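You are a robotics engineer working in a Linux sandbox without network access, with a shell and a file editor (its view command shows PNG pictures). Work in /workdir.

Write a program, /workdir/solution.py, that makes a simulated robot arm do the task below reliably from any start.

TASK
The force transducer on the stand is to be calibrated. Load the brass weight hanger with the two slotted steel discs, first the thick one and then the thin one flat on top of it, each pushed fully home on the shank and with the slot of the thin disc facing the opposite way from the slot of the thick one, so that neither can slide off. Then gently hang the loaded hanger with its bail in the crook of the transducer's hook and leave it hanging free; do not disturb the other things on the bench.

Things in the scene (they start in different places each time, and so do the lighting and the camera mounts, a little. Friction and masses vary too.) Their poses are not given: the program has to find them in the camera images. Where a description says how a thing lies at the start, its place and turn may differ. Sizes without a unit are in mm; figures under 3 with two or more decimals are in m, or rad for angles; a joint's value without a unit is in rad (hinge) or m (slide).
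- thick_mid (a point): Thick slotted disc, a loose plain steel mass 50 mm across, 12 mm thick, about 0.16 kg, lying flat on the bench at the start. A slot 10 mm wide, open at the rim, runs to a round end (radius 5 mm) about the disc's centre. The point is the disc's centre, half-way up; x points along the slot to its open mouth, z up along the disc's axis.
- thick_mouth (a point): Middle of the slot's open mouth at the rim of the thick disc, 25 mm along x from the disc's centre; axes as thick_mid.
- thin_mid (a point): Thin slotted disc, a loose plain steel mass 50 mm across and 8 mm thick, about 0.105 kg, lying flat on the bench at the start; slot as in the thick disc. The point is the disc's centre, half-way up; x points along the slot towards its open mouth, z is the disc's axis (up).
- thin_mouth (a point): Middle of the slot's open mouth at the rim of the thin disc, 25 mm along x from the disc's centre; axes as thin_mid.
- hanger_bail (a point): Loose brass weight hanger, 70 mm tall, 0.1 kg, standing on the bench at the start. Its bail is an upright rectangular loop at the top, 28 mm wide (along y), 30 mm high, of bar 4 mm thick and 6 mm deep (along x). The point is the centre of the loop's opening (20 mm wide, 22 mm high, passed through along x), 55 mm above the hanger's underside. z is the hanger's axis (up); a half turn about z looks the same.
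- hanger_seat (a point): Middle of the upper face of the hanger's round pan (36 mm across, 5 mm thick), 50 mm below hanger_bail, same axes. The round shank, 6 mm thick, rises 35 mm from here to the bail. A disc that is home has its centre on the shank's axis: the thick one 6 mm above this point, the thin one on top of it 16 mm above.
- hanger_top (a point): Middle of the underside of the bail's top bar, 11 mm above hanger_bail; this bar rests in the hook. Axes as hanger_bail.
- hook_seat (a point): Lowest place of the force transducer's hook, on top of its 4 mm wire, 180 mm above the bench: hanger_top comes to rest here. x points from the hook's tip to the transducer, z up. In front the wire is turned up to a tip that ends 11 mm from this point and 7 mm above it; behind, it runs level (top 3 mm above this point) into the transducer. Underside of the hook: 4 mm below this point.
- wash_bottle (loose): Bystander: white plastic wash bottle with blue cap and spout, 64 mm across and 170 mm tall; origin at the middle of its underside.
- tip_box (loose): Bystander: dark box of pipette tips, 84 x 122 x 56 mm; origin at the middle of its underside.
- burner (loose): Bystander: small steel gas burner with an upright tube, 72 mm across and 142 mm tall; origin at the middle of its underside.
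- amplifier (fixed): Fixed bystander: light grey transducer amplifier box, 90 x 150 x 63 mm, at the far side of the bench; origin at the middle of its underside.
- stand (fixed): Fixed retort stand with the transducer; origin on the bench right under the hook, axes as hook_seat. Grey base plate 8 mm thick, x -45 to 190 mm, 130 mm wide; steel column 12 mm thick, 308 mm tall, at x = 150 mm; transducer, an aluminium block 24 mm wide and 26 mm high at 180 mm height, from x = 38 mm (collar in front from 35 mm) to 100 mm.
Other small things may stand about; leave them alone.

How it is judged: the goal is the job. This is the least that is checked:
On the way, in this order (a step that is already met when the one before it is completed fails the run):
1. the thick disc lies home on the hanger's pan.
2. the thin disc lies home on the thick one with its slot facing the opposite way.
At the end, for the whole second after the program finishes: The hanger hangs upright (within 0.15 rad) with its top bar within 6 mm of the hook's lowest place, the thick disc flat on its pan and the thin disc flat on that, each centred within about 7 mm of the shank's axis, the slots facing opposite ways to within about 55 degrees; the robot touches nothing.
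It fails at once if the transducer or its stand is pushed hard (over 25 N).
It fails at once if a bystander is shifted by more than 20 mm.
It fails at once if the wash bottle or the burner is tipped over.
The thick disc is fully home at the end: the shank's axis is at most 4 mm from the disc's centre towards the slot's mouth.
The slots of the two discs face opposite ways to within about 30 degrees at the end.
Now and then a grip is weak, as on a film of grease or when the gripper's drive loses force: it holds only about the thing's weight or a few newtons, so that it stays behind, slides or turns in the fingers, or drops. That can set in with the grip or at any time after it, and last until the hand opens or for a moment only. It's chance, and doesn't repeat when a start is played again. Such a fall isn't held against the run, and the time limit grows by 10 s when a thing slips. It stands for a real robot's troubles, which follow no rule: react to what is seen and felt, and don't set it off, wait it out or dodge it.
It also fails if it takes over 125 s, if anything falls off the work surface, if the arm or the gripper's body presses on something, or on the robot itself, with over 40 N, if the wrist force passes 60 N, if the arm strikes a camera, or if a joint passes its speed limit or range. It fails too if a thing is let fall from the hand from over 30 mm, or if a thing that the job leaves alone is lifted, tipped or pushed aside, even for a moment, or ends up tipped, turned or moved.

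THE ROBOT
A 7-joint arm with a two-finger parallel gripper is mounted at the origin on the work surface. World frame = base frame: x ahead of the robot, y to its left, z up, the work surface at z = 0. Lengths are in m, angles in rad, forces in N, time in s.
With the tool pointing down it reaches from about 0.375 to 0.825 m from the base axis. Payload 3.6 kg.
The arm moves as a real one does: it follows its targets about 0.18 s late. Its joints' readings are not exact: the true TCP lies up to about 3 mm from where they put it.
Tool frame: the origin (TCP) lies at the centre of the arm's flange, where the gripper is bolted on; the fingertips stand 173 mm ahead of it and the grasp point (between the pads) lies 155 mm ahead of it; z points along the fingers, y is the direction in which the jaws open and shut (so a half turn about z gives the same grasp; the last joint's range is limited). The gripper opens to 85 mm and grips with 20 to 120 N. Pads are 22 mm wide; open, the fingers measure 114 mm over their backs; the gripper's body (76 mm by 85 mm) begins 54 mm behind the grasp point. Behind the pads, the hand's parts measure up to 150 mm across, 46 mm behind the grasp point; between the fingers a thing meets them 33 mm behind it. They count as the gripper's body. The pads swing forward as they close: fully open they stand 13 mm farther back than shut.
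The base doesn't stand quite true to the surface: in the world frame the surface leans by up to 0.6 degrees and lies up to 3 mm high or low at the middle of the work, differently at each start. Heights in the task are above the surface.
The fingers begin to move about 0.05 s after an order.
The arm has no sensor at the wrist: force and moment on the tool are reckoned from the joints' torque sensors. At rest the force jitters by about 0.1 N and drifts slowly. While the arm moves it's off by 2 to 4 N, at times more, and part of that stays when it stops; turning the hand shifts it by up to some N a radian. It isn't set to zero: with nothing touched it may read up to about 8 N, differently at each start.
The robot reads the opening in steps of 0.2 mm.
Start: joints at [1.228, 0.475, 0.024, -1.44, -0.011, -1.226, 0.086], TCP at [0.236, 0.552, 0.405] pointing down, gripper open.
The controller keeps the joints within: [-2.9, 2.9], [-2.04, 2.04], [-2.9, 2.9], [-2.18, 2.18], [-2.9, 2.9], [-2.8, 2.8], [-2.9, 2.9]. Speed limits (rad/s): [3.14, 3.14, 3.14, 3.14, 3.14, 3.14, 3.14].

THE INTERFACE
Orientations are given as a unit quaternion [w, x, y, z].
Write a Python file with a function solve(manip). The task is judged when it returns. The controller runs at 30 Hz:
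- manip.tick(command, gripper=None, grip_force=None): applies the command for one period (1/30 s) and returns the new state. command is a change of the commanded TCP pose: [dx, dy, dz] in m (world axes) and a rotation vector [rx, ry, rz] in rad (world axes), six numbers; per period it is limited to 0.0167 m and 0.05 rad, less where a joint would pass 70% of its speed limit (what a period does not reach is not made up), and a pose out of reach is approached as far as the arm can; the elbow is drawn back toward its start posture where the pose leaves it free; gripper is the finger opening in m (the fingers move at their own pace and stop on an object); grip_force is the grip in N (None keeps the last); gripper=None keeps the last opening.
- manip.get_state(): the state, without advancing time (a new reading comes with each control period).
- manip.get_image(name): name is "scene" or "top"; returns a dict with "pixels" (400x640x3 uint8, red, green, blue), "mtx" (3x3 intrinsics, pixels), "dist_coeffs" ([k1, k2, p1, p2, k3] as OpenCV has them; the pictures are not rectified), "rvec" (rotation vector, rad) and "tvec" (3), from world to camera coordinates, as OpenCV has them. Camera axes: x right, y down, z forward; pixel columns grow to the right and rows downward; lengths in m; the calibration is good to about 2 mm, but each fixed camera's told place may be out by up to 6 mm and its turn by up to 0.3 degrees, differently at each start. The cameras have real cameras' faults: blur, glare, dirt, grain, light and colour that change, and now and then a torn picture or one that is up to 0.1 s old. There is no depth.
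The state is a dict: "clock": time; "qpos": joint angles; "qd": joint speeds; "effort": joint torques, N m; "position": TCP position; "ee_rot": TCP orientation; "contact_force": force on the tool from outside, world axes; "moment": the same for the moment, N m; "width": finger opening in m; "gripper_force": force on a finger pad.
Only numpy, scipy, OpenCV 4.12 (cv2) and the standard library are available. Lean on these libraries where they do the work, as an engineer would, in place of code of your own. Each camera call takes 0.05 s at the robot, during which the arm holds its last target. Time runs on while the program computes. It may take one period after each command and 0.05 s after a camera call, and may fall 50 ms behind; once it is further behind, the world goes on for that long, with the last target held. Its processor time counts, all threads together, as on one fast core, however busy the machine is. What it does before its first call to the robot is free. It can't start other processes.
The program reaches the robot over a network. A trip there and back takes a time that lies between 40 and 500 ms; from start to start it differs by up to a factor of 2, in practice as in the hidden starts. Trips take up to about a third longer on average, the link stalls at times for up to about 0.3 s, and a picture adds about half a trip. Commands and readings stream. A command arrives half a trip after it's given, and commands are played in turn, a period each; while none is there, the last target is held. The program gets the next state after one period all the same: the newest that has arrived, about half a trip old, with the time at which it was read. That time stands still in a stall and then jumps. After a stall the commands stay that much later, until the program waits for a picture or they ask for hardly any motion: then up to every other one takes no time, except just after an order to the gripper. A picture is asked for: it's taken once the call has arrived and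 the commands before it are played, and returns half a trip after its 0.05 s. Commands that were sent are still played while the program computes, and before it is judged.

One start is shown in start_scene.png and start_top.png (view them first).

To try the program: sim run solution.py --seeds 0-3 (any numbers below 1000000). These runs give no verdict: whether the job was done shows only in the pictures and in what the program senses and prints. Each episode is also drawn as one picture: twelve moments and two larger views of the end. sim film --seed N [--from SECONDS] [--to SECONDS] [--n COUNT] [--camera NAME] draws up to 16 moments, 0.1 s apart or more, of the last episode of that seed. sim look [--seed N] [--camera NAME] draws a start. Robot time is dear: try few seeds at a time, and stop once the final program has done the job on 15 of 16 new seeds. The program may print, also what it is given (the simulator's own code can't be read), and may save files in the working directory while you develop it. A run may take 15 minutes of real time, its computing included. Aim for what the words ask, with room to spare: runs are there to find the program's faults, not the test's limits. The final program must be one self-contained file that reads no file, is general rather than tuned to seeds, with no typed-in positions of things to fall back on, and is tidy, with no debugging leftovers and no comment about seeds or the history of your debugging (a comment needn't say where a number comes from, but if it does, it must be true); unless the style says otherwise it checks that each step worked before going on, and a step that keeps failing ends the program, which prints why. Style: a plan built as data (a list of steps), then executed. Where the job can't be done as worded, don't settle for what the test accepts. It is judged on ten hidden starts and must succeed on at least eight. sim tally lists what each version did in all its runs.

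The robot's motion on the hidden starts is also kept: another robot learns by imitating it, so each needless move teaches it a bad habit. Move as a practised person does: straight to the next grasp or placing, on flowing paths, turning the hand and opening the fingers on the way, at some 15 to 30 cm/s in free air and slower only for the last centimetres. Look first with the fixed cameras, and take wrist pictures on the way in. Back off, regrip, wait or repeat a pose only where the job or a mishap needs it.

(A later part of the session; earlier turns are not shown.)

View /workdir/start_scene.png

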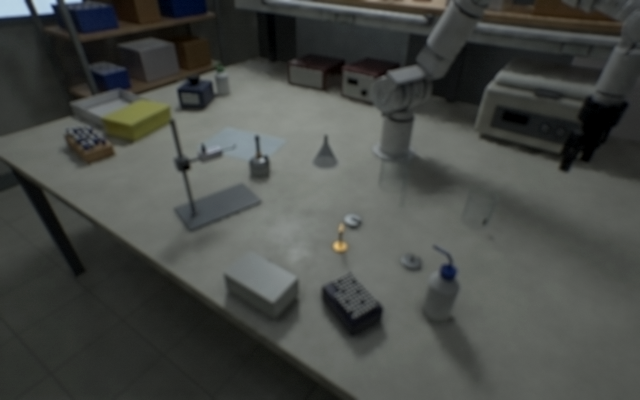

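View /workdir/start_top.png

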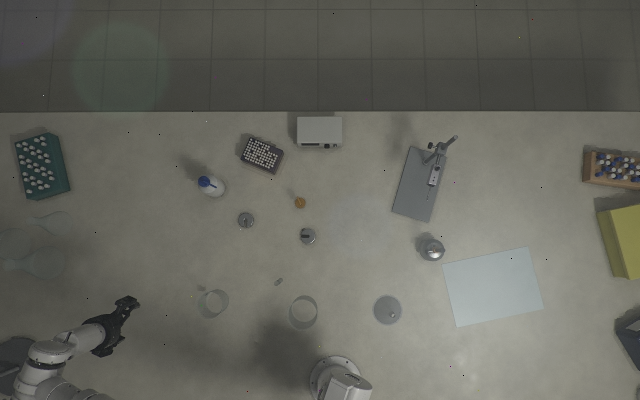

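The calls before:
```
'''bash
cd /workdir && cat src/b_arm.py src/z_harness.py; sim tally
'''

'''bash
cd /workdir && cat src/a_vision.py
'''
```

```text


# ---------------------------------------------------------------- the arm

RATE = 30
START = np.array([0.2357, 0.5518, 0.4047])  # the TCP's target before the first command
SPEED, TURN_SPEED = 0.27, 1.3
LAST_JOINT_RANGE = 2.65
GRIP_FORCE, WEAK_FORCE = 40, 32
SWAY_TIME = 0.7  # sideways speed builds up over this time, or the arm would sway
NEAREST = 0.4  # detours and parking places keep this far from the base's axis


def profile(cruise, ramp):
    """Progress from 0 to 1, one value a period, with rounded ramps of speed."""
    speed = np.ones(1)
    for seconds in (cruise, ramp, ramp / 3):
        speed = np.convolve(speed, np.ones(max(1, int(np.ceil(seconds * RATE)))))
    return np.cumsum(speed) / speed.sum()


def stroke(delta, speed=SPEED):
    """A straight move by (dx, dy, dz, dyaw)."""
    delta = np.array(delta, float)
    ramp = SWAY_TIME if length(delta[:2]) > 0.004 or abs(delta[3]) > 0.1 else 0.25
    return np.outer(profile(max(length(delta[:3]) / speed, abs(delta[3]) / TURN_SPEED), ramp), delta)


def blend(start, strokes, overlap):
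    """A path of strokes, each of which begins `overlap` seconds before the last has ended."""
    begins, end = [], 0
    for part in strokes:
        begins.append(max(end - min(int(overlap * RATE), len(part)), *begins[-1:], 0))
        end = begins[-1] + len(part)
    path = np.tile(start, (end, 1))
    for begin, part in zip(begins, strokes):
        path[begin:begin + len(part)] += part
        path[begin + len(part):] += part[-1]
    return path


def tool_yaw(state):
    return heading(Rotation.from_quat(np.roll(state["ee_rot"], -1)).apply([1, 0, 0]))


class Arm:
    """Keeps the tool pointing down. A pose is the TCP's x, y, z and the yaw of the tool's x axis."""

    def __init__(self, manip):
        self.manip = manip
        self.state = manip.get_state()
        self.recent = [self.state]
        self.pose = np.append(START, tool_yaw(self.state))
        self.opening = self.state["width"]
        self.held_width = None
        self.parted_at = self.pose[:2]  # where the hand last parted with a thing

    def tick(self, pose=None):
        delta = np.zeros(4) if pose is None else pose - self.pose
        self.pose = self.pose + delta
        self.state = self.manip.tick([*delta[:3], 0, 0, delta[3]], self.opening, GRIP_FORCE)
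        if self.state["clock"] > self.recent[-1]["clock"]:
            self.recent = self.recent[-7:] + [self.state]

    def check_grip(self, firm=True):
        """Raise a Mishap if the load is gone or, when a firm grip matters, if the fingers have gone slack."""
        if self.held_width is None:
            return
        if self.state["width"] < self.held_width - 0.004:
            self.held_width, self.parted_at = None, self.state["position"][:2]
            raise Mishap("it slipped out of the fingers")
        if firm and self.state["gripper_force"] < WEAK_FORCE:
            raise Mishap("the grip went weak")

    def follow(self, path, opening=None, firm=True):
        """Play a path, changing the opening in its middle part; brake if the grip fails."""
        openings = np.interp(np.linspace(0, 1, len(path)), [0.3, 0.65], [self.opening, opening or self.opening])
        for pose, self.opening in zip(path, openings):
            step = pose - self.pose
            self.tick(pose)
            try:
                self.check_grip(firm)
            except Mishap:
                for share in (0.7, 0.4, 0.15):
                    self.tick(self.pose + share * step * [1, 1, 0, 1])
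                raise

    def move_by(self, delta, speed=SPEED, firm=True):
        self.follow(self.pose + stroke(delta, speed), firm=firm)

    def settle(self, tolerance=0.0005, firm=True):
        for _ in range(2 * RATE):
            if all(length(s["position"] - self.pose[:3]) < tolerance
                   and abs(wrap(tool_yaw(s) - self.pose[3])) < 0.015 + 3 * tolerance for s in self.recent[-4:]):
                return
            self.tick()
            self.check_grip(firm)

    def picture(self, camera, count=1):
        photo = Photo([self.manip.get_image(camera) for _ in range(count)])
        self.state = self.manip.get_state()
        return photo

    def touch_down(self, lowest, speed, force, relief):
        """Creep down until something bears the hand, then ease off; the TCP's height there, or None.

        The target is never far below the last reading, so a stalled link cannot make it press hard.
        """
        free, lead, waited = [self.state["contact_force"][2]], 0.0006 + 0.42 * speed, 0
        while waited < 1.5 * RATE:
            self.check_grip(firm=False)
            before, now = self.recent[-3], self.recent[-1]
            z, push = now["position"][2], now["contact_force"][2]
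            sinking = before["position"][2] - z > 0.7 * speed * (now["clock"] - before["clock"])
            if push - np.median(free) > (2 * force if sinking else force):
                self.tick(np.r_[self.pose[:2], min(z + relief, self.pose[2] + 0.012), self.pose[3]])
                return z
            if sinking:
                free = free[-11:] + [push]
            target = min(self.pose[2], max(self.pose[2] - speed / RATE, z - lead, lowest))
            waited = waited + 1 if target > self.pose[2] - 1e-5 else 0
            self.tick(np.r_[self.pose[:2], target, self.pose[3]])
        return None

    def set_fingers(self, opening):
        for self.opening in np.linspace(self.opening, opening, 2 + int(abs(opening - self.opening) / 0.04 * RATE)):
            self.tick()

    def grip(self, width, tolerance=0.0035):
        """Close gently on a thing and check that it has the expected width."""
        self.set_fingers(width - 0.002)
        self.opening = width - 0.015
        for _ in range(2 * RATE):
            self.tick()
            widths = [s["width"] for s in self.recent[-4:]]
            rising = self.recent[-1]["gripper_force"] - self.recent[-3]["gripper_force"]
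            if np.ptp(widths) < 0.0003 and widths[-1] < width + 0.003 and rising < 3:
                break
        if abs(self.state["width"] - width) > tolerance:
            raise Mishap(f"the fingers closed to {self.state['width'] * 1000:.1f} mm, not {width * 1000:.0f} mm")
        self.held_width = self.state["width"]

    def release(self, opening):
        if self.held_width:
            self.parted_at = self.pose[:2]
        width, self.held_width = self.state["width"], None
        self.opening = min(width, opening)
        self.set_fingers(opening)
        for _ in range(2 * RATE):
            if self.state["width"] > min(width + 0.003, opening - 0.001):
                return
            self.tick()
        raise Hopeless("the fingers do not open")


def clearance(poses, opening, posts, load=None):
    """For each pose, the hand's least distance to upright posts (x, y, radius, height).

    A load is the radius of what is carried and how far it reaches below the fingertips.
    """
    poses, posts = np.atleast_2d(poses), np.array(posts)
    w = (posts[:, 0] - poses[:, :1] + 1j * (posts[:, 1] - poses[:, 1:2])) * np.exp(-1j * poses[:, 3:])
    tips, half = finger_length(opening), opening / 2
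    # Half size along x, extent along y, rounding, reach below the TCP: fingers, links, palm, body.
    parts = [(0.011, half, half + 0.014, 0, tips), (0.018, 0.7 * half + 0.001, half + 0.032, 0, tips - 0.038),
             (0.016, 0, max(0.069, half + 0.032), 0, 0.101), (0, 0, 0, 0.04, 0.048)]
    if load:
        parts.append((0, 0, 0, load[0], tips + load[1]))
    gaps = []
    for x, y0, y1, r, reach in parts:
        dx, dy = np.abs(w.real) - x, np.maximum(y0 - np.abs(w.imag), np.abs(w.imag) - y1)
        beside = np.hypot(dx.clip(0), dy.clip(0)) - r - posts[:, 2]
        gaps.append(np.maximum(beside, poses[:, 2:3] - reach - posts[:, 3]))
    return np.min(gaps, (0, 2))


def route(start, goal, openings, posts, load=None, rise=0.02, drop=0.02, overlaps=(0.6, 0.3, 0.1)):
    """The lowest, roundest arch from start to goal that keeps clear of the posts, bowed sideways if need be."""
    posts = np.array(posts)
    nearness = length(posts[:, None, :2] - np.linspace(start[:2], goal[:2], 12)).min(1)
    posts = posts[nearness <= max(0.16, nearness.min())]
    ends = [clearance(pose, opening, posts, load)[0] - 0.002 for pose, opening in zip((start, goal), openings)]
    across = (goal - start) * [1, 1, 0, 1]
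    aside = np.r_[unit(heading(across) + np.pi / 2), 0, 0]
    heights = [0, 0.045, 0.065, 0.085, 0.105, 0.135, 0.17, 0.21]
    shapes = [(height, 0) for height in heights]
    if load:
        # A load is better carried low around a thing than high over it.
        shapes[2:2] = [(0.035, side * bow) for bow in (0.02, 0.04, 0.06, 0.08) for side in (1, -1)
                       if length(((start + goal) / 2 + side * bow * aside)[:2]) > NEAREST]
    tried = []
    for height, bow in shapes:
        level = min(start[2], goal[2]) + height
        leave, arrive = max(start[2] + rise, level), max(goal[2] + drop, level)
        share = profile(max((length(across[:3] + [0, 0, arrive - leave]) + 3 * abs(bow)) / SPEED,
                            abs(across[3]) / TURN_SPEED), SWAY_TIME)
        over = np.outer(share, across + [0, 0, arrive - leave, 0]) + np.outer(np.sin(np.pi * share), bow * aside)
        strokes = [stroke([0, 0, leave - start[2], 0], 0.2), over, stroke([0, 0, goal[2] - arrive, 0], 0.15)]
        for overlap in overlaps:
            path = blend(start, strokes, overlap)
            poses = path[::3]
            gone, left = (length((poses - end) * [1, 1, 0, 0.03]) for end in (start, goal))
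            wanted = np.minimum(np.minimum(ends[0] + 0.15 * gone, ends[1] + 0.15 * left), 0.015)
            room = {opening: clearance(poses, opening, posts, load) for opening in set(openings)}
            spare = np.min(np.where(gone < left, room[openings[0]], room[openings[1]]) - wanted)
            if spare >= 0:
                return path
            tried.append((spare - 0.01 * height, path))
    return max(tried, key=lambda t: t[0])[1]


def wrist_angles(xy, yaw):
    """The yaws, half turns apart, that the last joint can reach at this place."""
    options = heading(xy) + wrap(yaw - heading(xy), np.pi) + np.pi * np.array([0, -1, 1])
    return [a for a in options if abs(a - heading(xy)) < LAST_JOINT_RANGE]

import pickle, sys, traceback
np.set_printoptions(precision=4,suppress=True,linewidth=200)
_solve=solve
def spy(f,name,fmt):
    def g(*a,**k):
        r=f(*a,**k);NOTES.append(name+' '+fmt(r,a));return r
    return g
NOTES=[]
spot_shank=spy(spot_shank,'shank',lambda r,a:'%.2f %.1f'%(r[0],r[1]*1e3))
spot_load=spy(spot_load,'load',lambda r,a:'%.0f %.2f'%(r[0]*1e3,r[1]))
fit_bail=spy(fit_bail,'bail',lambda r,a:'%.2f'%r[3])
Survey.touched=spy(Survey.touched,'t',lambda r,a:'%.1f'%(1e3*(a[2]-a[0].bench(a[1]))))
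Job.hook_on=spy(Job.hook_on,'hook',lambda r,a:'%.1f w%.1f'%(1e3*(a[0].arm.pose[2]-a[0].hang_pose(0,.114)[2]),a[0].arm.state['width']*1e3))
Job.take_disc=spy(Job.take_disc,'take',lambda r,a:'')
class Spy:
    def __init__(s,m): s.m=m;s.log=[];s.pics=[];s.job=None
    def get_state(s): return s.m.get_state()
    def ctx(s):
        f=sys._getframe(2);n=[]
        while f:
            if isinstance(f.f_locals.get('self'),Job): s.job=f.f_locals['self'];n.append(f.f_code.co_name)
            f=f.f_back
        return n[-1] if n else ''
    def tick(s,c,g=None,f=None):
        st=s.m.tick(c,g,f);n=s.ctx();s.log.append((n,s.job.arm.pose.copy(),g,st));return st
    def get_image(s,c):
        im=s.m.get_image(c);n=s.ctx();j=s.job;info=None
        if hasattr(j,'thin'): info=dict(x=j.survey.x.copy(),hanger=j.where(j.hanger),yaw=j.hanger.yaw,stand=j.where(j.stand,.18),syaw=j.stand.yaw,blur=j.blur)
        s.pics.append((n,c,im,s.m.get_state(),info));return im
def solve(m):
    s=Spy(m)
    name='data/tmp_%d.pkl'%(abs(m.get_state()['contact_force'][0])*1e6);print('FILE',name)
    try:
        try: _solve(s)
        except Exception: print(traceback.format_exc()[-700:])
        a=s.job.arm;print('END',a.state['clock']);a.held_width=None
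        if a.state['clock']<115:
            a.move_by([0,0,max(0,.4-a.pose[2]),0]);a.move_by([*(.38*unit(heading(a.pose)+.45)-a.pose[:2]),0,0]);a.settle(.01);top=a.picture('top');a.picture('scene');j=s.job
            c=j.survey.as_told('top',j.where(j.stand,.18));b,by,_,q=fit_bail(top,c,c[2]-BAIL_TOP);NOTES.append('FINAL %s %.0f'%((1e3*placed(at(b-c[:2],0),ORIGIN,-j.stand.yaw)[:2]).round(1),np.degrees(wrap(by-j.stand.yaw,np.pi))))
    finally: print(' | '.join(NOTES));pickle.dump((s.log,s.pics),open(name,'wb'))
versions 1-4: 30 runs
version 5, exp2.py: 1 runs, on seeds 1; peak wrist force 1 N, highest fall 0 mm, largest shift of a thing to be left alone 0 mm
version 6, exp3.py: 1 runs, on seeds 1; peak wrist force 1 N, highest fall 0 mm, largest shift of a thing to be left alone 0 mm
version 7, dev.py: 1 runs, on seeds 1; peak wrist force 22 N, highest fall 0 mm, largest shift of a thing to be left alone 0 mm
version 8, dev.py: 8 runs, on seeds 4-11; peak wrist force 60 N, highest fall 28 mm, largest shift of a thing to be left alone 0 mm
version 9, exp4.py: 11 runs, on seeds 1,5,7,11,14-15,17,20,23,25-26; peak wrist force 38 N, highest fall 4 mm, largest shift of a thing to be left alone 0 mm
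version 10, dev.py: 8 runs, on seeds 3-4,8-11,13,16; peak wrist force 32 N, highest fall 0 mm, largest shift of a thing to be left alone 224 mm
version 11, inj.py: 1 runs, on seeds 12; peak wrist force 24 N, highest fall 0 mm, largest shift of a thing to be left alone 14 mm
version 12, inj.py: 1 runs, on seeds 14; peak wrist force 31 N, highest fall 28 mm, largest shift of a thing to be left alone 0 mm
version 13, inj.py: 1 runs, on seeds 15; peak wrist force 29 N, highest fall 3 mm, largest shift of a thing to be left alone 0 mm
version 14, inj.py: 1 runs, on seeds 14; peak wrist force 29 N, highest fall 50 mm, largest shift of a thing to be left alone 0 mm
version 15, inj.py: 1 runs, on seeds 15; peak wrist force 29 N, highest fall 3 mm, largest shift of a thing to be left alone 0 mm
version 16, inj.py: 1 runs, on seeds 19; peak wrist force 27 N, highest fall 22 mm, largest shift of a thing to be left alone 0 mm
The program as it stands hasn't run.
```

```text
"""Load a weight hanger with two slotted discs and hang it on the transducer's hook.

The fixed cameras find the things. Their errors, and the bench's height and lean, are
worked out on the way from views of the hand and from each touch-down.
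"""
import cv2
import numpy as np
from scipy import ndimage, optimize
from scipy.spatial.transform import Rotation

cv2.setNumThreads(1)

# The things (m).
DISC_R, SLOT_R, THICK, THIN = 0.025, 0.005, 0.012, 0.008
PAN_R, PAN_H, SHANK_R = 0.018, 0.005, 0.003
BAIL_W, BAIL_MID, BAIL_TOP, HANGER_H = 0.028, 0.055, 0.066, 0.070
HOOK_H, HOOK_MID = 0.180, 0.1815
PLATE_H = 0.008
PLATE = np.array([[-0.045, -0.065], [0.19, -0.065], [0.19, 0.065], [-0.045, 0.065]])

# The part of the bench that is searched (x from, x to, y from, y to) and the plan view's step.
SEARCH_AREA = (0.29, 0.92, -0.55, 0.62)
STEP = 0.002

# From red, green and blue to brightness and a stressed brass tint, which shadows and shine upset far less.
TINTED = np.array([[0.3, 3], [0.3, 0], [0.3, -3]])


class Mishap(Exception):
    """A step did not work, but may after another look."""


class Hopeless(Exception):
    """The job cannot go on."""


# ---------------------------------------------------------------- geometry

def unit(angle):
    return np.array([np.cos(angle), np.sin(angle)])


def heading(vector):
    return np.arctan2(vector[1], vector[0])


def wrap(angle, period=2 * np.pi):
    return (angle + period / 2) % period - period / 2


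def length(vectors):
    return np.linalg.norm(vectors, axis=-1)


def at(xy, z):
    xy = np.asarray(xy, float)[..., :2]
    return np.concatenate([xy, np.full(xy.shape[:-1] + (1,), z)], -1)


def placed(points, xy, yaw, z=0.0):
    c, s = unit(yaw)
    return points @ np.array([[c, s, 0], [-s, c, 0], [0, 0, 1]]) + at(xy, z)


def square(xy, r):
    return xy[0] - r, xy[0] + r, xy[1] - r, xy[1] + r


ORIGIN = np.zeros(2)
RING = unit(np.linspace(0, 2 * np.pi, 20, endpoint=False)).T


def cylinder(xy, r, z0, z1):
    return np.vstack([at(xy[:2] + r * RING, z0), at(xy[:2] + r * RING, z1)])


def block(xs, ys, zs):
    return np.array([[x, y, z] for x in xs for y in ys for z in zs])


def hanger_solids(base, yaw):
    """Pan, shank and the bail's four bars, each as the corners of a convex solid."""
    bars = (((-14, 14), (40, 44)), ((-14, 14), (66, 70)), ((-14, -10), (40, 70)), ((10, 14), (40, 70)))
    parts = [cylinder(ORIGIN, PAN_R, 0, PAN_H), cylinder(ORIGIN, SHANK_R, PAN_H, 0.04)]
    parts += [block((-3, 3), ys, zs) / 1000 for ys, zs in bars]
    return [placed(part, base, yaw, base[2]) for part in parts]


def finger_swing(width):
    """A finger's inner link at this opening, as y + iz in the tool frame, in mm."""
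    reach = width * 500 - 5.7
    return complex(reach, np.sqrt(57.5 ** 2 - reach ** 2))


def finger_length(width):
    """Distance from the TCP to the fingertips."""
    return (116.2 + finger_swing(width).imag) / 1000


def hand_solids(state):
    """The gripper's dark parts and its light pads, as convex solids in the world."""
    gap, swing = state["width"] * 500, finger_swing(state["width"])
    drive, inner, turn = 30.6 + 65.7j, 13.2 + 71.7j, swing / (37 + 44j)
    knuckle, joint = drive + (31.5 - 3.8j) * turn, inner + swing
    heel, z = joint + 18 - 6.5j, joint.imag

    def link(a, b, r, xs):
        yz = np.vstack([[p.real, p.imag] + r * RING[::2] for p in (a, b)])
        return np.vstack([np.column_stack([np.full(len(yz), x), yz]) for x in xs])

    def ladder(a, b, x0, x1):
        rung = link(a + 0.45 * (b - a), a + 0.58 * (b - a), 5.3, (-x1, x1))
        return [link(a, b, 5.3, (x0, x1)), link(a, b, 5.3, (-x0, -x1)), rung]

    finger = ladder(knuckle, heel, 8, 12.7) + ladder(inner, joint, 13.5, 17) + [
        link(drive, knuckle, 4, (-4.5, 4.5)), link(knuckle, drive + (25 + 7.5j) * turn, 4.4, (-4.5, 4.5)),
        link(heel, joint, 5.3, (-7, 7)), link(joint, joint, 5, (-13, 13)),
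        block((-7, 7), (gap + 7, gap + 12.7), (z, z + 38)),
        block((-11, 11), (gap, gap + 0.5), (z + 7, z + 44))]
    pad = [block((-11, 11), (gap, gap + 7), (z + 7, z + 44))]
    palm = np.vstack([block((-13.5, 13.5), (-y, y), (h,)) for y, h in ((33, 47), (40, 66), (22, 96), (15, 99.5))])
    body = [cylinder(ORIGIN, 37, 0, 46), palm]
    rot = Rotation.from_quat(np.roll(state["ee_rot"], -1)).as_matrix()
    dark = body + finger + [part * [1, -1, 1] for part in finger]
    light = pad + [part * [1, -1, 1] for part in pad]
    return [[part / 1000 @ rot.T + state["position"] for part in parts] for parts in (dark, light)]


# ---------------------------------------------------------------- pictures

class Photo:
    """One or more frames of a still scene, with the camera's told geometry."""

    def __init__(self, frames):
        stack = np.array([frame["pixels"] for frame in frames], np.float32)
        # The median of three frames also gets rid of a torn one.
        self.rgb = stack.sum(0) - stack.max(0) - stack.min(0) if len(stack) == 3 else stack.mean(0)
        self.mtx = np.array(frames[0]["mtx"], float)
        self.dist = np.ravel(frames[0]["dist_coeffs"]).astype(float)
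        self.rot = Rotation.from_rotvec(np.ravel(frames[0]["rvec"])).as_matrix()
        self.eye = -self.rot.T @ np.ravel(frames[0]["tvec"])

    def project(self, points):
        p = (points - self.eye) @ self.rot.T
        x, y = p[..., 0] / p[..., 2], p[..., 1] / p[..., 2]
        k1, k2, p1, p2, k3 = self.dist
        r = x * x + y * y
        gain = 1 + r * (k1 + r * (k2 + r * k3))
        u = x * gain + 2 * p1 * x * y + p2 * (r + 2 * x * x)
        v = y * gain + 2 * p2 * x * y + p1 * (r + 2 * y * y)
        return np.stack([u, v], -1) * np.diag(self.mtx)[:2] + self.mtx[:2, 2]

    def on_plane(self, pixels, z):
        pixels = np.asarray(pixels, float)
        ideal = cv2.undistortPoints(pixels.reshape(-1, 1, 2), self.mtx, self.dist)
        rays = at(ideal.reshape(pixels.shape), 1.0) @ self.rot
        return self.eye[:2] + rays[..., :2] * (z - self.eye[2]) / rays[..., 2:]

    def plan_view(self, area, z):
        """The picture resampled on a level plane, and each sample's x and y."""
        xs, ys = np.arange(area[0], area[1], STEP), np.arange(area[2], area[3], STEP)
        grid = np.stack(np.meshgrid(xs, ys, indexing="ij"), -1)
        uv = self.project(at(grid, z)).astype(np.float32)
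        return np.maximum(cv2.remap(self.rgb, uv, None, cv2.INTER_CUBIC, borderMode=cv2.BORDER_REPLICATE), 0), grid

    def window(self, points, margin):
        """The pixels around some world points, and their coordinates."""
        uv = self.project(np.reshape(points, (-1, 3)))
        h, w = self.rgb.shape[:2]
        u0, v0 = np.clip(np.floor(uv.min(0) - margin), 0, [w - 2, h - 2]).astype(int)
        u1, v1 = np.clip(np.ceil(uv.max(0) + margin) + 1, [u0 + 2, v0 + 2], [w, h]).astype(int)
        return self.rgb[v0:v1, u0:u1], np.stack(np.meshgrid(np.arange(u0, u1), np.arange(v0, v1)), -1)

    def silhouette(self, uv, solids, fine=6):
        """The share of each of a window's pixels that convex solids cover."""
        h, w = uv.shape[:2]
        canvas = np.zeros((h * fine, w * fine), np.uint8)
        for solid in solids:
            corners = (self.project(solid) - uv[0, 0] + 0.5) * fine - 0.5
            cv2.fillConvexPoly(canvas, cv2.convexHull(np.round(corners * 16).astype(np.int32)), 255, shift=4)
        return cv2.resize(canvas, (w, h), interpolation=cv2.INTER_AREA) / 255.0


def blurred(image, sigma):
    return cv2.GaussianBlur(np.ascontiguousarray(image), (0, 0), max(sigma, 0.2))


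def shifted(image, duv):
    return ndimage.shift(image, (duv[1], duv[0]), order=1, mode="nearest")


def exposure(rgb):
    return np.median(rgb[::4, ::4], (0, 1))


def balanced(rgb):
    return rgb / exposure(rgb)


def brassiness(rgb):
    colour = balanced(rgb)
    return colour[..., 0] - colour[..., 2]


def linear_light(rgb):
    return (rgb / 100) ** 2


def round_kernel(r):
    return cv2.getStructuringElement(cv2.MORPH_ELLIPSE, (2 * r + 1, 2 * r + 1))


def peak(score):
    return np.unravel_index(score.argmax(), score.shape)


def inside(distance, softness=0.0015):
    return 0.5 - 0.5 * np.tanh(distance / softness)


def band(distance, width):
    return np.exp(-0.5 * (distance / width) ** 2)


def ramps(uv):
    r = (uv - uv.mean((0, 1))) / 10
    return [np.ones(uv.shape[:2]), r[..., 0], r[..., 1]]


def edge_field(rgb):
    """Edge direction (as a doubled angle) and clearness, whatever the contrast's sign."""
    grey = blurred(np.log(rgb.mean(2) + 10), 0.6)
    t = ((cv2.Scharr(grey, -1, 0, 1) + 1j * cv2.Scharr(grey, -1, 1, 0)) / 32) ** 2
    return (blurred(t.real, 0.9) + 1j * blurred(t.imag, 0.9)) / (blurred(np.abs(t), 0.9) + 0.02 ** 2)


def regress(layers, data, weight):
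    """Best mix of the layers for the data: weighted residuals, and each layer's shade."""
    w = np.reshape(weight, (-1, 1))
    a = np.reshape(layers, (len(layers), -1)).T * w
    b = data.reshape(len(a), -1) * w
    shades = np.linalg.solve(a.T @ a + 1e-4 * np.eye(len(layers)), a.T @ b)
    return b - a @ shades, shades


def fit_layers(draw, data, start, scale, weight=1.0, rounds=2):
    """Fit the shape parameters of draw(); shades are free, stray pixels lose weight each round."""
    base = weight = weight * np.ones(data.shape[:2])
    start, x = np.array(start, float), np.zeros(len(start))

    def misfit(x):
        return regress(draw(start + x * scale), data, weight)[0].ravel()

    for _ in range(rounds):
        fit = optimize.least_squares(misfit, x, lambda x: optimize.approx_fprime(x, misfit, 0.05),
                                     max_nfev=10, xtol=3e-3, ftol=3e-4)
        x = fit.x
        error = length(fit.fun.reshape(*base.shape, -1)) / (weight + 1e-9)
        weight = base / np.hypot(1, error / (2 * np.percentile(error[base >= base.max() / 2], 75) + 1e-9))
    return start + x * scale


# ---------------------------------------------------------------- the top camera's finds

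def find_rings(plan, grid, count, radius=DISC_R):
    """The places that look most like the centre of a round rim, with scores from 0 to 1."""
    edges = edge_field(plan)
    k = np.arange(-22, 23) * STEP
    w = k[:, None] + 1j * k
    ring = band(np.abs(w) - radius, 0.06 * radius)
    ring = ring / ring.sum() * np.exp(2j * np.angle(w))
    score = sum(cv2.filter2D(part(edges).copy(), -1, part(ring).copy()) for part in (np.real, np.imag))
    peaks = map(tuple, np.argwhere(score == cv2.dilate(score, np.ones((21, 21)))))
    return [(grid[p], score[p]) for p in sorted(peaks, key=lambda p: -score[p])[:count]]


def disc_outline(xy, centre, slot):
    """Signed distances to the rim and to the slot, and the angles of their normals."""
    w = ((xy[..., 0] - centre[0]) + 1j * (xy[..., 1] - centre[1])) * np.exp(-1j * slot)
    s = np.minimum(w.real, 0) + 1j * w.imag
    return np.abs(w) - DISC_R, SLOT_R - np.abs(s), np.angle(w), np.angle(s)


def fit_disc(top, xy, height):
    """Centre and slot direction of the disc whose upper face is near xy at this height."""
    plan, grid = top.plan_view(square(xy, 0.03), height)
    edges = edge_field(plan)
    rgb, uv = top.window(at(xy, height), 12)
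    upper, lower, flat = top.on_plane(uv, height), top.on_plane(uv, height - 0.01), ramps(uv)

    def flank_score(slot):
        rim, cut, _, across = disc_outline(grid, xy, slot)
        return np.average((edges * np.exp(-2j * (across + slot))).real, weights=band(cut, 0.002) * (rim < -0.004))

    def draw(p):
        rim, cut, around, across = disc_outline(upper, p, p[2])
        rim_foot, cut_foot = disc_outline(lower, p, p[2])[:2]
        whole, solid = inside(rim), inside(cut)
        rim_edge, cut_edge = band(rim + 0.0008, 0.0013) * solid, band(cut + 0.0003, 0.0013) * whole
        return (flat + [whole * solid * f for f in flat]
                + [inside(rim - 0.009, 0.004), inside(rim - 0.003, 0.002), whole, whole * (1 - solid) * rim / DISC_R,
                   inside(np.minimum(rim, rim_foot)) - whole, whole * (inside(np.minimum(cut, cut_foot)) - solid),
                   rim_edge, cut_edge, cut_edge * np.sin(across), cut_edge * np.cos(across)]
                + [rim_edge * f(k * around) for k in (1, 2, 3) for f in (np.cos, np.sin)])

    slot = max(np.arange(0, 2 * np.pi, 0.1), key=flank_score)
    data = np.log(rgb + 10)
    shaded = fit_layers(draw, data, [*xy, slot], [0.001, 0.001, 0.05])
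    plain = fit_face(data, uv, upper, shaded)
    # A half-shaded slot can mislead the first fit; it only counts where the two agree.
    p = (shaded + plain) / 2 if abs(shaded[2] - plain[2]) < 0.08 else plain
    return p[:2], p[2]


def fit_face(data, uv, xy, p):
    """Refine a disc's (x, y, slot) from where the even colour of its upper face ends."""
    one, u, v = ramps(uv)
    smooth, scale = [one, u, v, u * u, u * v, v * v], np.array([0.001, 0.001, 0.05])

    def misfit(p):
        to_rim, to_cut = disc_outline(xy, p, p[2])[:2]
        return (inside(to_cut + 0.0018, 0.0012) * inside(to_rim + 0.0023, 0.0012) - even)[rim < 0.0005]

    for _ in range(2):
        rim, cut = disc_outline(xy, p, p[2])[:2]
        weight = face = (rim < -0.0035) & (cut < -0.003)
        for _ in range(3):
            rest = data - np.tensordot(smooth, regress(smooth, data, weight)[1], (0, 0))
            weight = face / (1 + (length(rest) / (3 * np.median(length(rest)[face]) + 1e-4)) ** 2)
        noise = np.cov(rest[face].T, aweights=weight[face] ** 2) + np.eye(3) * 0.003 ** 2
        even = 48 / (45 + np.maximum(np.einsum("...i,ij,...j", rest, np.linalg.inv(noise), rest), 3))
        p = min((p + [0, 0, turn] for turn in np.arange(-0.45, 0.46, 0.05)), key=lambda p: length(misfit(p)))
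        p = optimize.least_squares(misfit, p, x_scale=scale, max_nfev=10).x
    return p


def contact_shadow(top, xy):
    """How much darker the bench is right around a disc; the thick one shades it more."""
    rgb, uv = top.window(at(xy, 0), 18)
    grey, (one, u, v) = np.log(rgb.mean(2) + 1), ramps(uv)
    r = length(top.on_plane(uv, 0.005) - xy)
    layers = [one, u, v, u * u, u * v, v * v, v ** 3]
    weight = outer = (r > 0.044) & (r < 0.06)
    for _ in range(3):
        dark = np.tensordot(regress(layers, grey, weight)[1][:, 0], layers, 1) - grey
        weight = outer / np.hypot(1, dark / 0.02)
    typical = np.mean([np.median(dark[(r > a) & (r < a + 0.002)]) for a in np.arange(0.028, 0.039, 0.002)])
    return max(typical + dark[(r > 0.028) & (r < 0.04)].clip(-0.1, 0.5).mean(), 0.01)


def find_pan(top, plan, grid):
    """Centre of the hanger's bare brass pan, or None."""
    brass = blurred(brassiness(plan), 1.2)
    score = cv2.erode(brass - cv2.blur(brass, (51, 51)), round_kernel(6))
    if score.max() < 0.07:
        return None
    rgb, uv = top.window(at(grid[peak(score)], PAN_H), 9)
    xy, flat = top.on_plane(uv, PAN_H), ramps(uv)
    tint = np.log((rgb[..., 0] + 10) / (rgb[..., 2] + 10))
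    return fit_layers(lambda p: flat + [inside(length(xy - p) - PAN_R, 0.002)], tint, grid[peak(score)], 0.001)
< truncated lines 361-431 >
...ed(part / 1000, origin, yaw, origin[2]) for part in parts]


def fit_transducer(top, pose):
    """By how many pixels the transducer is seen away from where the base plate puts it."""
    body, collar, wire, *rest = stand_solids(at(pose, 0), pose[2])
    rgb, uv = top.window(np.vstack([body, wire]), 6)
    flat, plate = ramps(uv), blurred(top.silhouette(uv, [placed(at(PLATE, PLATE_H), pose, pose[2])]), 0.5)
    area = cv2.dilate(top.silhouette(uv, [body, wire]), np.ones((5, 5)))
    area *= 1 - cv2.dilate(top.silhouette(uv, rest), np.ones((3, 3)))

    def draw(p):
        nested = [top.silhouette(uv - p, solids, 12) for solids in
                  ([body[1::2]], [body], [body, collar], [body, collar, wire])]
        masks = [blurred(mask, 0.4) for mask in np.diff(nested, axis=0, prepend=0)]
        bare = 1 - sum(masks)
        return masks + [masks[0] * f for f in flat[1:]] + [bare * f for f in flat + [plate]]

    return fit_layers(draw, np.log(rgb + 10), ORIGIN, 3, area)


def find_bottle(top, plan, grid):
    """The wash bottle and its spout, as upright posts (x, y, radius, height)."""
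    colour = blurred(balanced(plan), 0.8)
    blue = colour[..., 2] - colour[..., :2].max(2)
    blue -= cv2.blur(blue, (61, 61))
    cap = peak(blurred(cv2.erode(blue, round_kernel(4)), 3))
    away, tinted = length(grid - grid[cap]), blue >= min(0.5 * blue[cap], blue[cap])
    axis = top.on_plane(top.project(at(grid[tinted & (away < 0.024)].mean(0), PLATE_H)), 0.135)
    joined = cv2.connectedComponents(cv2.dilate(tinted.astype(np.uint8), round_kernel(2)))[1]
    end = grid[peak(away * (tinted & (joined == joined[cap]) & (away < 0.09)))]
    end = top.on_plane(top.project(at(end, PLATE_H)), 0.16)
    return [(*axis, 0.033, 0.125), (*axis, 0.018, 0.175)] + [(*xy, 0.007, 0.175) for xy in np.linspace(axis, end, 6)]


def find_burner(top, plan, grid, others):
    """The burner, as upright posts: the clearest ring of its size that is none of the other things."""
    rings = [xy for xy, _ in find_rings(plan, grid, 20, 0.037) if length(others - xy).min() > 0.05]
    axes = [top.on_plane(top.project(at(xy, PLATE_H)), 0.02) for xy in rings[:1]]
    return [(*xy, radius, height) for xy in axes for radius, height in ((0.04, 0.085), (0.014, 0.143))]


def find_tip_box(top, plan, grid):
    """The tip box, known by its pattern of tips, as upright posts."""
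    grey = np.log(plan.mean(2) + 10)
    dots = cv2.morphologyEx(cv2.morphologyEx(grey, cv2.MORPH_TOPHAT, round_kernel(3)), cv2.MORPH_CLOSE, round_kernel(3))
    middle = peak(cv2.blur(np.minimum(dots, np.percentile(dots, 99.2)), (41, 41)))
    near = length(grid - grid[middle])
    mask = ((dots > 0.5 * np.median(dots[near < 0.03])) & (near < 0.085)).astype(np.uint8)
    tips = grid[(cv2.morphologyEx(mask, cv2.MORPH_OPEN, round_kernel(3)) > 0) | (near < 0.01)]
    corners = cv2.boxPoints(cv2.minAreaRect(top.on_plane(top.project(at(tips, PLATE_H)), 0.056).astype(np.float32)))
    yaw = heading(max(np.diff(corners[:3], axis=0), key=length))
    spots = placed(block(np.linspace(-0.053, 0.053, 9), np.linspace(-0.034, 0.034, 6), (0,)), corners.mean(0), yaw)
    return [(x, y, 0.011, 0.058) for x, y, _ in spots]


# ---------------------------------------------------------------- silhouette fits

def fit_hand(photo, state, blur, hidden=()):
    """By how many pixels the hand is seen away from where readings and calibration put it."""
    dark, pads = hand_solids(state)
    rgb, uv = photo.window(np.vstack(dark), 9)
    data, (one, u, v) = linear_light(rgb.mean(2)), ramps(uv)
    body = photo.silhouette(uv, dark)
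    light = photo.silhouette(uv, pads) * (1 - body)
    pattern = -blurred(body, blur)[7:-7, 7:-7].astype(np.float32)
    guess = np.array(cv2.minMaxLoc(cv2.matchTemplate(rgb.mean(2), pattern, cv2.TM_CCOEFF_NORMED))[3]) - 7.0
    z = state["position"][2]
    wrist = cylinder(state["position"], 0.05, z - 0.005, z + 0.2)
    weight = (1 - blurred(photo.silhouette(uv, [wrist, *hidden], 2), 1)) * cv2.dilate(body, np.ones((9, 9)))

    def draw(p):
        mask = blurred(shifted(body, p), p[2])
        return [one, u, v, u * u, u * v, v * v, mask, mask * u, mask * v, mask * (1 - mask),
                blurred(shifted(light, p), p[2])]

    return fit_layers(draw, data, [*guess, blur], [1, 1, 0.3], shifted(weight, guess))[:2]


def fit_hanger(scene, xy, hidden):
    """The bare hanger in the scene camera: pixel offset, yaw, the lens's blur and its parts' colours."""
    base = at(xy, 0)
    rgb, uv = scene.window(cylinder(xy, PAN_R, 0, HANGER_H), 10)
    data, flat, colour = linear_light(rgb) / linear_light(exposure(scene.rgb)), ramps(uv), balanced(rgb)
    brass = blurred((colour[..., 0] - colour[..., 2]) / (colour.sum(2) + 0.1), 2)
    guess = uv[peak(brass)] - scene.project(at(xy, PAN_H / 2))
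    pan, shank = hanger_solids(base, 0)[:2]
    stem, face = scene.silhouette(uv, [shank]), scene.silhouette(uv, [pan[len(RING):]])
    fixed = [face * (1 - stem), scene.silhouette(uv, [pan]) - face, stem]
    area = scene.silhouette(uv, [cylinder(xy, 0.03, 0, 0.075)]) * (1 - scene.silhouette(uv, hidden))
    area = shifted(blurred(area, 1), guess)

    def masks(yaw):
        bail = hanger_solids(base, yaw)[2:]
        upper = scene.silhouette(uv, [bar[1::2] for bar in bail[:2]])
        return fixed + [scene.silhouette(uv, bail) - upper, upper]

    def draw(parts, p):
        return flat + [blurred(shifted(part, p), p[2]) for part in parts]

    turns = np.arange(24) * np.pi / 24
    bank = [masks(yaw) for yaw in turns]
    any_yaw = np.mean(bank, 0)
    p = [*fit_layers(lambda p: draw(any_yaw, [*p, 1.7]), data, guess, 1, area, 1), 1.7]
    for _ in range(2):
        cost = np.array([np.sum(np.abs(regress(draw(parts, p), data @ TINTED, area)[0]) ** 1.3) for parts in bank])
        k = cost.argmin()
        p = fit_layers(lambda p: draw(bank[k], p), data, p, [1, 1, 0.3], area)
    a, b, c = cost[k - 1], cost[k], cost[(k + 1) % len(cost)]
    parts = draw(bank[k], p)[len(flat):]
    shades = regress(parts + [f * (1 - sum(parts)) for f in flat], data, area)[1][:len(parts)]
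    yaw = turns[k] + turns[1] * 0.5 * (a - c) / (a - 2 * b + c)
    return p[:2], yaw, p[2], shades


def gauge_disc(scene, xy, slot, offset, blur, hidden):
    """A disc's thickness as the scene camera shows it, or None if something is in the way."""
    rgb, uv = scene.window(cylinder(xy, DISC_R, 0, THICK), 9)
    covered = scene.silhouette(uv, hidden)
    if np.average(covered, weights=scene.silhouette(uv, [cylinder(xy, DISC_R, 0, THICK)]) + 1e-9) > 0.15:
        return None
    area = blurred(scene.silhouette(uv, [cylinder(xy, 0.04, -0.004, 0.014)]) * (1 - covered), 1)
    floor, flat = scene.on_plane(uv - offset, 0), ramps(uv)
    rise = scene.on_plane(uv - offset, 1) - floor
    side = unit(heading(scene.eye[:2] - xy) + np.pi / 2)

    def draw(p):
        levels = [np.maximum(*disc_outline(floor + z * rise, p, slot)[:2]) for z in np.linspace(p[2], 0, 4)]
        face, whole = inside(levels[0], 0.002), inside(np.min(levels, 0), 0.002)
        s = (floor - p[:2]) @ side / DISC_R
        shade = inside(length(floor - p[:2]) - 0.03, 0.008) * (1 - whole)
        return flat + [blurred(m, blur) for m in [face, face * s, shade] + [(whole - face) * s ** k for k in range(3)]]

    return fit_layers(draw, linear_light(rgb), [*xy, 0.01], 0.001, shifted(area, offset), 1)[2]


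def hand_masks(scene, uv, state, offset):
    dark, pads = hand_solids(state)
    body = scene.silhouette(uv - offset, dark)
    return body, scene.silhouette(uv - offset, pads) * (1 - body)


def disc_masks(scene, uv, centre, thickness):
    """Upper face and wall of a plain disc, given the middle of its underside."""
    solid = cylinder(centre, DISC_R, centre[2], centre[2] + thickness)
    face = scene.silhouette(uv, [solid[len(RING):]])
    return face, scene.silhouette(uv, [solid]) - face


def spot_shank(scene, state, offset, blur, shades, underside, thickness, floor, yaw, way):
    """Is the hanger under the disc in the hand, or was it pushed along ahead of it?

    Returns the first case's misfit as a share of the second's, and how far to the left the shank stands.
    """
    base = at(underside, floor)
    sweep = np.vstack([cylinder(base[:2] + d * unit(way), 0.02, floor, floor + HANGER_H) for d in (0, 0.03)])
    rgb, uv = scene.window(sweep, 7)
    data, flat = linear_light(rgb) / linear_light(exposure(scene.rgb)), ramps(uv)
    body, pads = hand_masks(scene, uv, state, offset)
    uv, hand = uv - offset, blurred(body, blur)
    face, wall = disc_masks(scene, uv, underside, thickness)
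    below = disc_masks(scene, uv, base + [0, 0, PAN_H], THICK) if thickness == THIN else (0 * face, 0 * face)
    pan, shank, *bail = hanger_solids(base, yaw)
    shank[:len(RING), 2] = underside[2] + thickness
    pan_face, upper = scene.silhouette(uv, [pan[len(RING):]]), scene.silhouette(uv, [bar[1::2] for bar in bail[:2]])
    low = [m * (1 - sum(below)) for m in (pan_face, scene.silhouette(uv, [pan]) - pan_face)]
    high = [scene.silhouette(uv, [shank]), scene.silhouette(uv, bail) - upper, upper]
    middle = base + [0, 0, BAIL_MID]
    axes = np.array([scene.project(middle + at(0.01 * unit(a), 0)) - scene.project(middle)
                     for a in (way, way + np.pi / 2)]) / 0.01
    area = blurred(scene.silhouette(uv, [sweep]), 1) * (1 - hand)

    def misfit(p):
        front = [shifted(m, p @ axes) * (1 - body) for m in high]
        free = (1 - body) * (1 - sum(front))
        back = [shifted(m, p @ axes) * free * (1 - face - wall) for m in (*low, *below)]
        brass = [blurred(m, blur) for m in back[:2] + front]
        steel = [blurred(m * free + other, blur) for m, other in zip((face, wall), back[2:])]
        bare = 1 - sum(brass) - sum(steel) - hand
        layers = [bare * f for f in flat + [flat[2] ** 2]] + steel + [hand, hand * (1 - hand), blurred(pads, blur)]
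        return np.abs(regress(layers, (data - np.tensordot(brass, shades, (0, 0))) @ TINTED, area)[0]).sum()

    home = min((misfit(p), p[1]) for p in block((-0.003, 0.001), np.arange(-0.005, 0.0051, 0.0005), (0,))[:, :2])
    pushed = min(misfit(p) for p in block((0.024, 0.029), np.arange(-0.015, 0.016, 0.003), (0,))[:, :2])
    return home[0] / pushed, home[1]


def spot_load(scene, empty, state, offset, blur, base, yaw, hidden):
    """How far below `base` the loaded hanger hangs, and how clearly it is there (0 to 1).

    `empty` is the scene camera's picture from before anything was in that place.
    """
    reach = cylinder(base, DISC_R + 0.008, base[2] - 0.02, base[2] + 0.04)
    rgb, uv = scene.window(reach, 6)
    data, behind = linear_light(rgb), linear_light(empty.rgb[uv[..., 1], uv[..., 0]].mean(2))
    body, pads = hand_masks(scene, uv, state, offset)
    flat, hand = ramps(uv), blurred(body, blur)
    side = flat[1] - np.average(flat[1], weights=scene.silhouette(uv - offset, [reach]))
    face, wall = disc_masks(scene, uv - offset, base + [0, 0, PAN_H], THICK + THIN)
    brass = scene.silhouette(uv - offset, hanger_solids(base, yaw)[2:])
    parts = [brass, face * (1 - brass), wall]
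    area = blurred(scene.silhouette(uv - offset, [reach]) * (1 - scene.silhouette(uv - offset, hidden)), 1)

    def cost(masks):
        cover = blurred(sum(masks) + body + pads, blur)
        layers = [behind * (1 - cover) * f for f in flat] + [1 - cover, hand, hand * (1 - hand), blurred(pads, blur)]
        layers += [blurred(m, blur) for m in masks + [m * side for m in masks[1:]]]
        return np.sum(regress(layers, data, area)[0] ** 2)

    drops = np.arange(-0.005, 0.026, 0.001)
    costs = [cost([shifted(part, scene.project(base - [0, 0, drop]) - scene.project(base)) * (1 - body - pads)
                   for part in parts]) for drop in drops]
    return drops[np.argmin(costs)], max(0, 1 - min(costs) / cost([]))


# ---------------------------------------------------------------- putting the measurements together

class Survey:
    """Least-squares estimate of the cameras' errors, the bench's plane and the things' places.

    The frame is that of the arm's own readings. A mark is the index of a place's x and y.
    """

    CAMERA = {"top": 0, "scene": 6}
    SPREAD = np.array(2 * (3 * [0.004] + 3 * [0.0035]) + [0.0025, 0.006, 0.006])
    MIDDLE = np.array([0.55, 0.0])

    def __init__(self, photos):
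        self.photos = photos
        self.x = np.zeros(len(self.SPREAD))
        self.terms = [lambda x: x[:len(self.SPREAD)] / self.SPREAD]
        self.covariance = np.diag(self.SPREAD ** 2)

    def mark(self, xy):
        self.x = np.append(self.x, xy)
        self.put(len(self.x) - 2, xy, 0.05)
        return len(self.x) - 2

    def put(self, mark, xy, spread):
        self.terms.append(lambda x: (x[mark:mark + 2] - xy) / spread)

    def moved(self, mark, by, spread):
        new = self.mark(self.x[mark:mark + 2] + by)
        self.terms.append(lambda x: (x[new:new + 2] - x[mark:mark + 2] - by) / spread)
        return new

    def saw(self, camera, mark, point, spread, offset=0.0):
        """The spot above a mark at the point's height is seen `offset` pixels from the point's told image."""
        pixel = self.photos[camera].project(point) + offset
        self.terms.append(lambda x: (self.pixel(camera, self.point(mark, point[2], x), x) - pixel) / spread)

    def saw_hand(self, camera, point, spread, offset):
        pixel = self.photos[camera].project(point) + offset
        self.terms.append(lambda x: (self.pixel(camera, point, x) - pixel) / spread)

    def touched(self, xy, z, spread):
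        self.terms.append(lambda x: [(self.bench(xy, x) - z) / spread])

    def solve(self):
        def residuals(x):
            return np.concatenate([term(x) for term in self.terms])

        jacobian = optimize.approx_fprime(self.x, residuals, 1e-6)
        self.covariance = np.linalg.inv(jacobian.T @ jacobian)
        for _ in range(3):
            self.x = self.x - self.covariance @ jacobian.T @ residuals(self.x)

    def bench(self, xy, x=None):
        x = self.x if x is None else x
        return x[12] + (xy[..., :2] - self.MIDDLE) @ x[13:15]

    def bench_doubt(self, xy):
        row = np.r_[1, xy[:2] - self.MIDDLE]
        return np.sqrt(row @ self.covariance[12:15, 12:15] @ row)

    def point(self, mark, height=0.0, x=None):
        x = self.x if x is None else x
        xy = x[mark:mark + 2]
        return np.append(xy - height * x[13:15], self.bench(xy, x) + height)

    def as_told(self, camera, point, x=None):
        """Where a point would have to be for the told calibration to show it as the camera does."""
        error = (self.x if x is None else x)[self.CAMERA[camera]:][:6]
        eye = self.photos[camera].eye
        return eye + (point - eye) @ cv2.Rodrigues(error[3:])[0].T + error[:3]

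    def pixel(self, camera, point, x=None):
        return self.photos[camera].project(self.as_told(camera, point, x))
```

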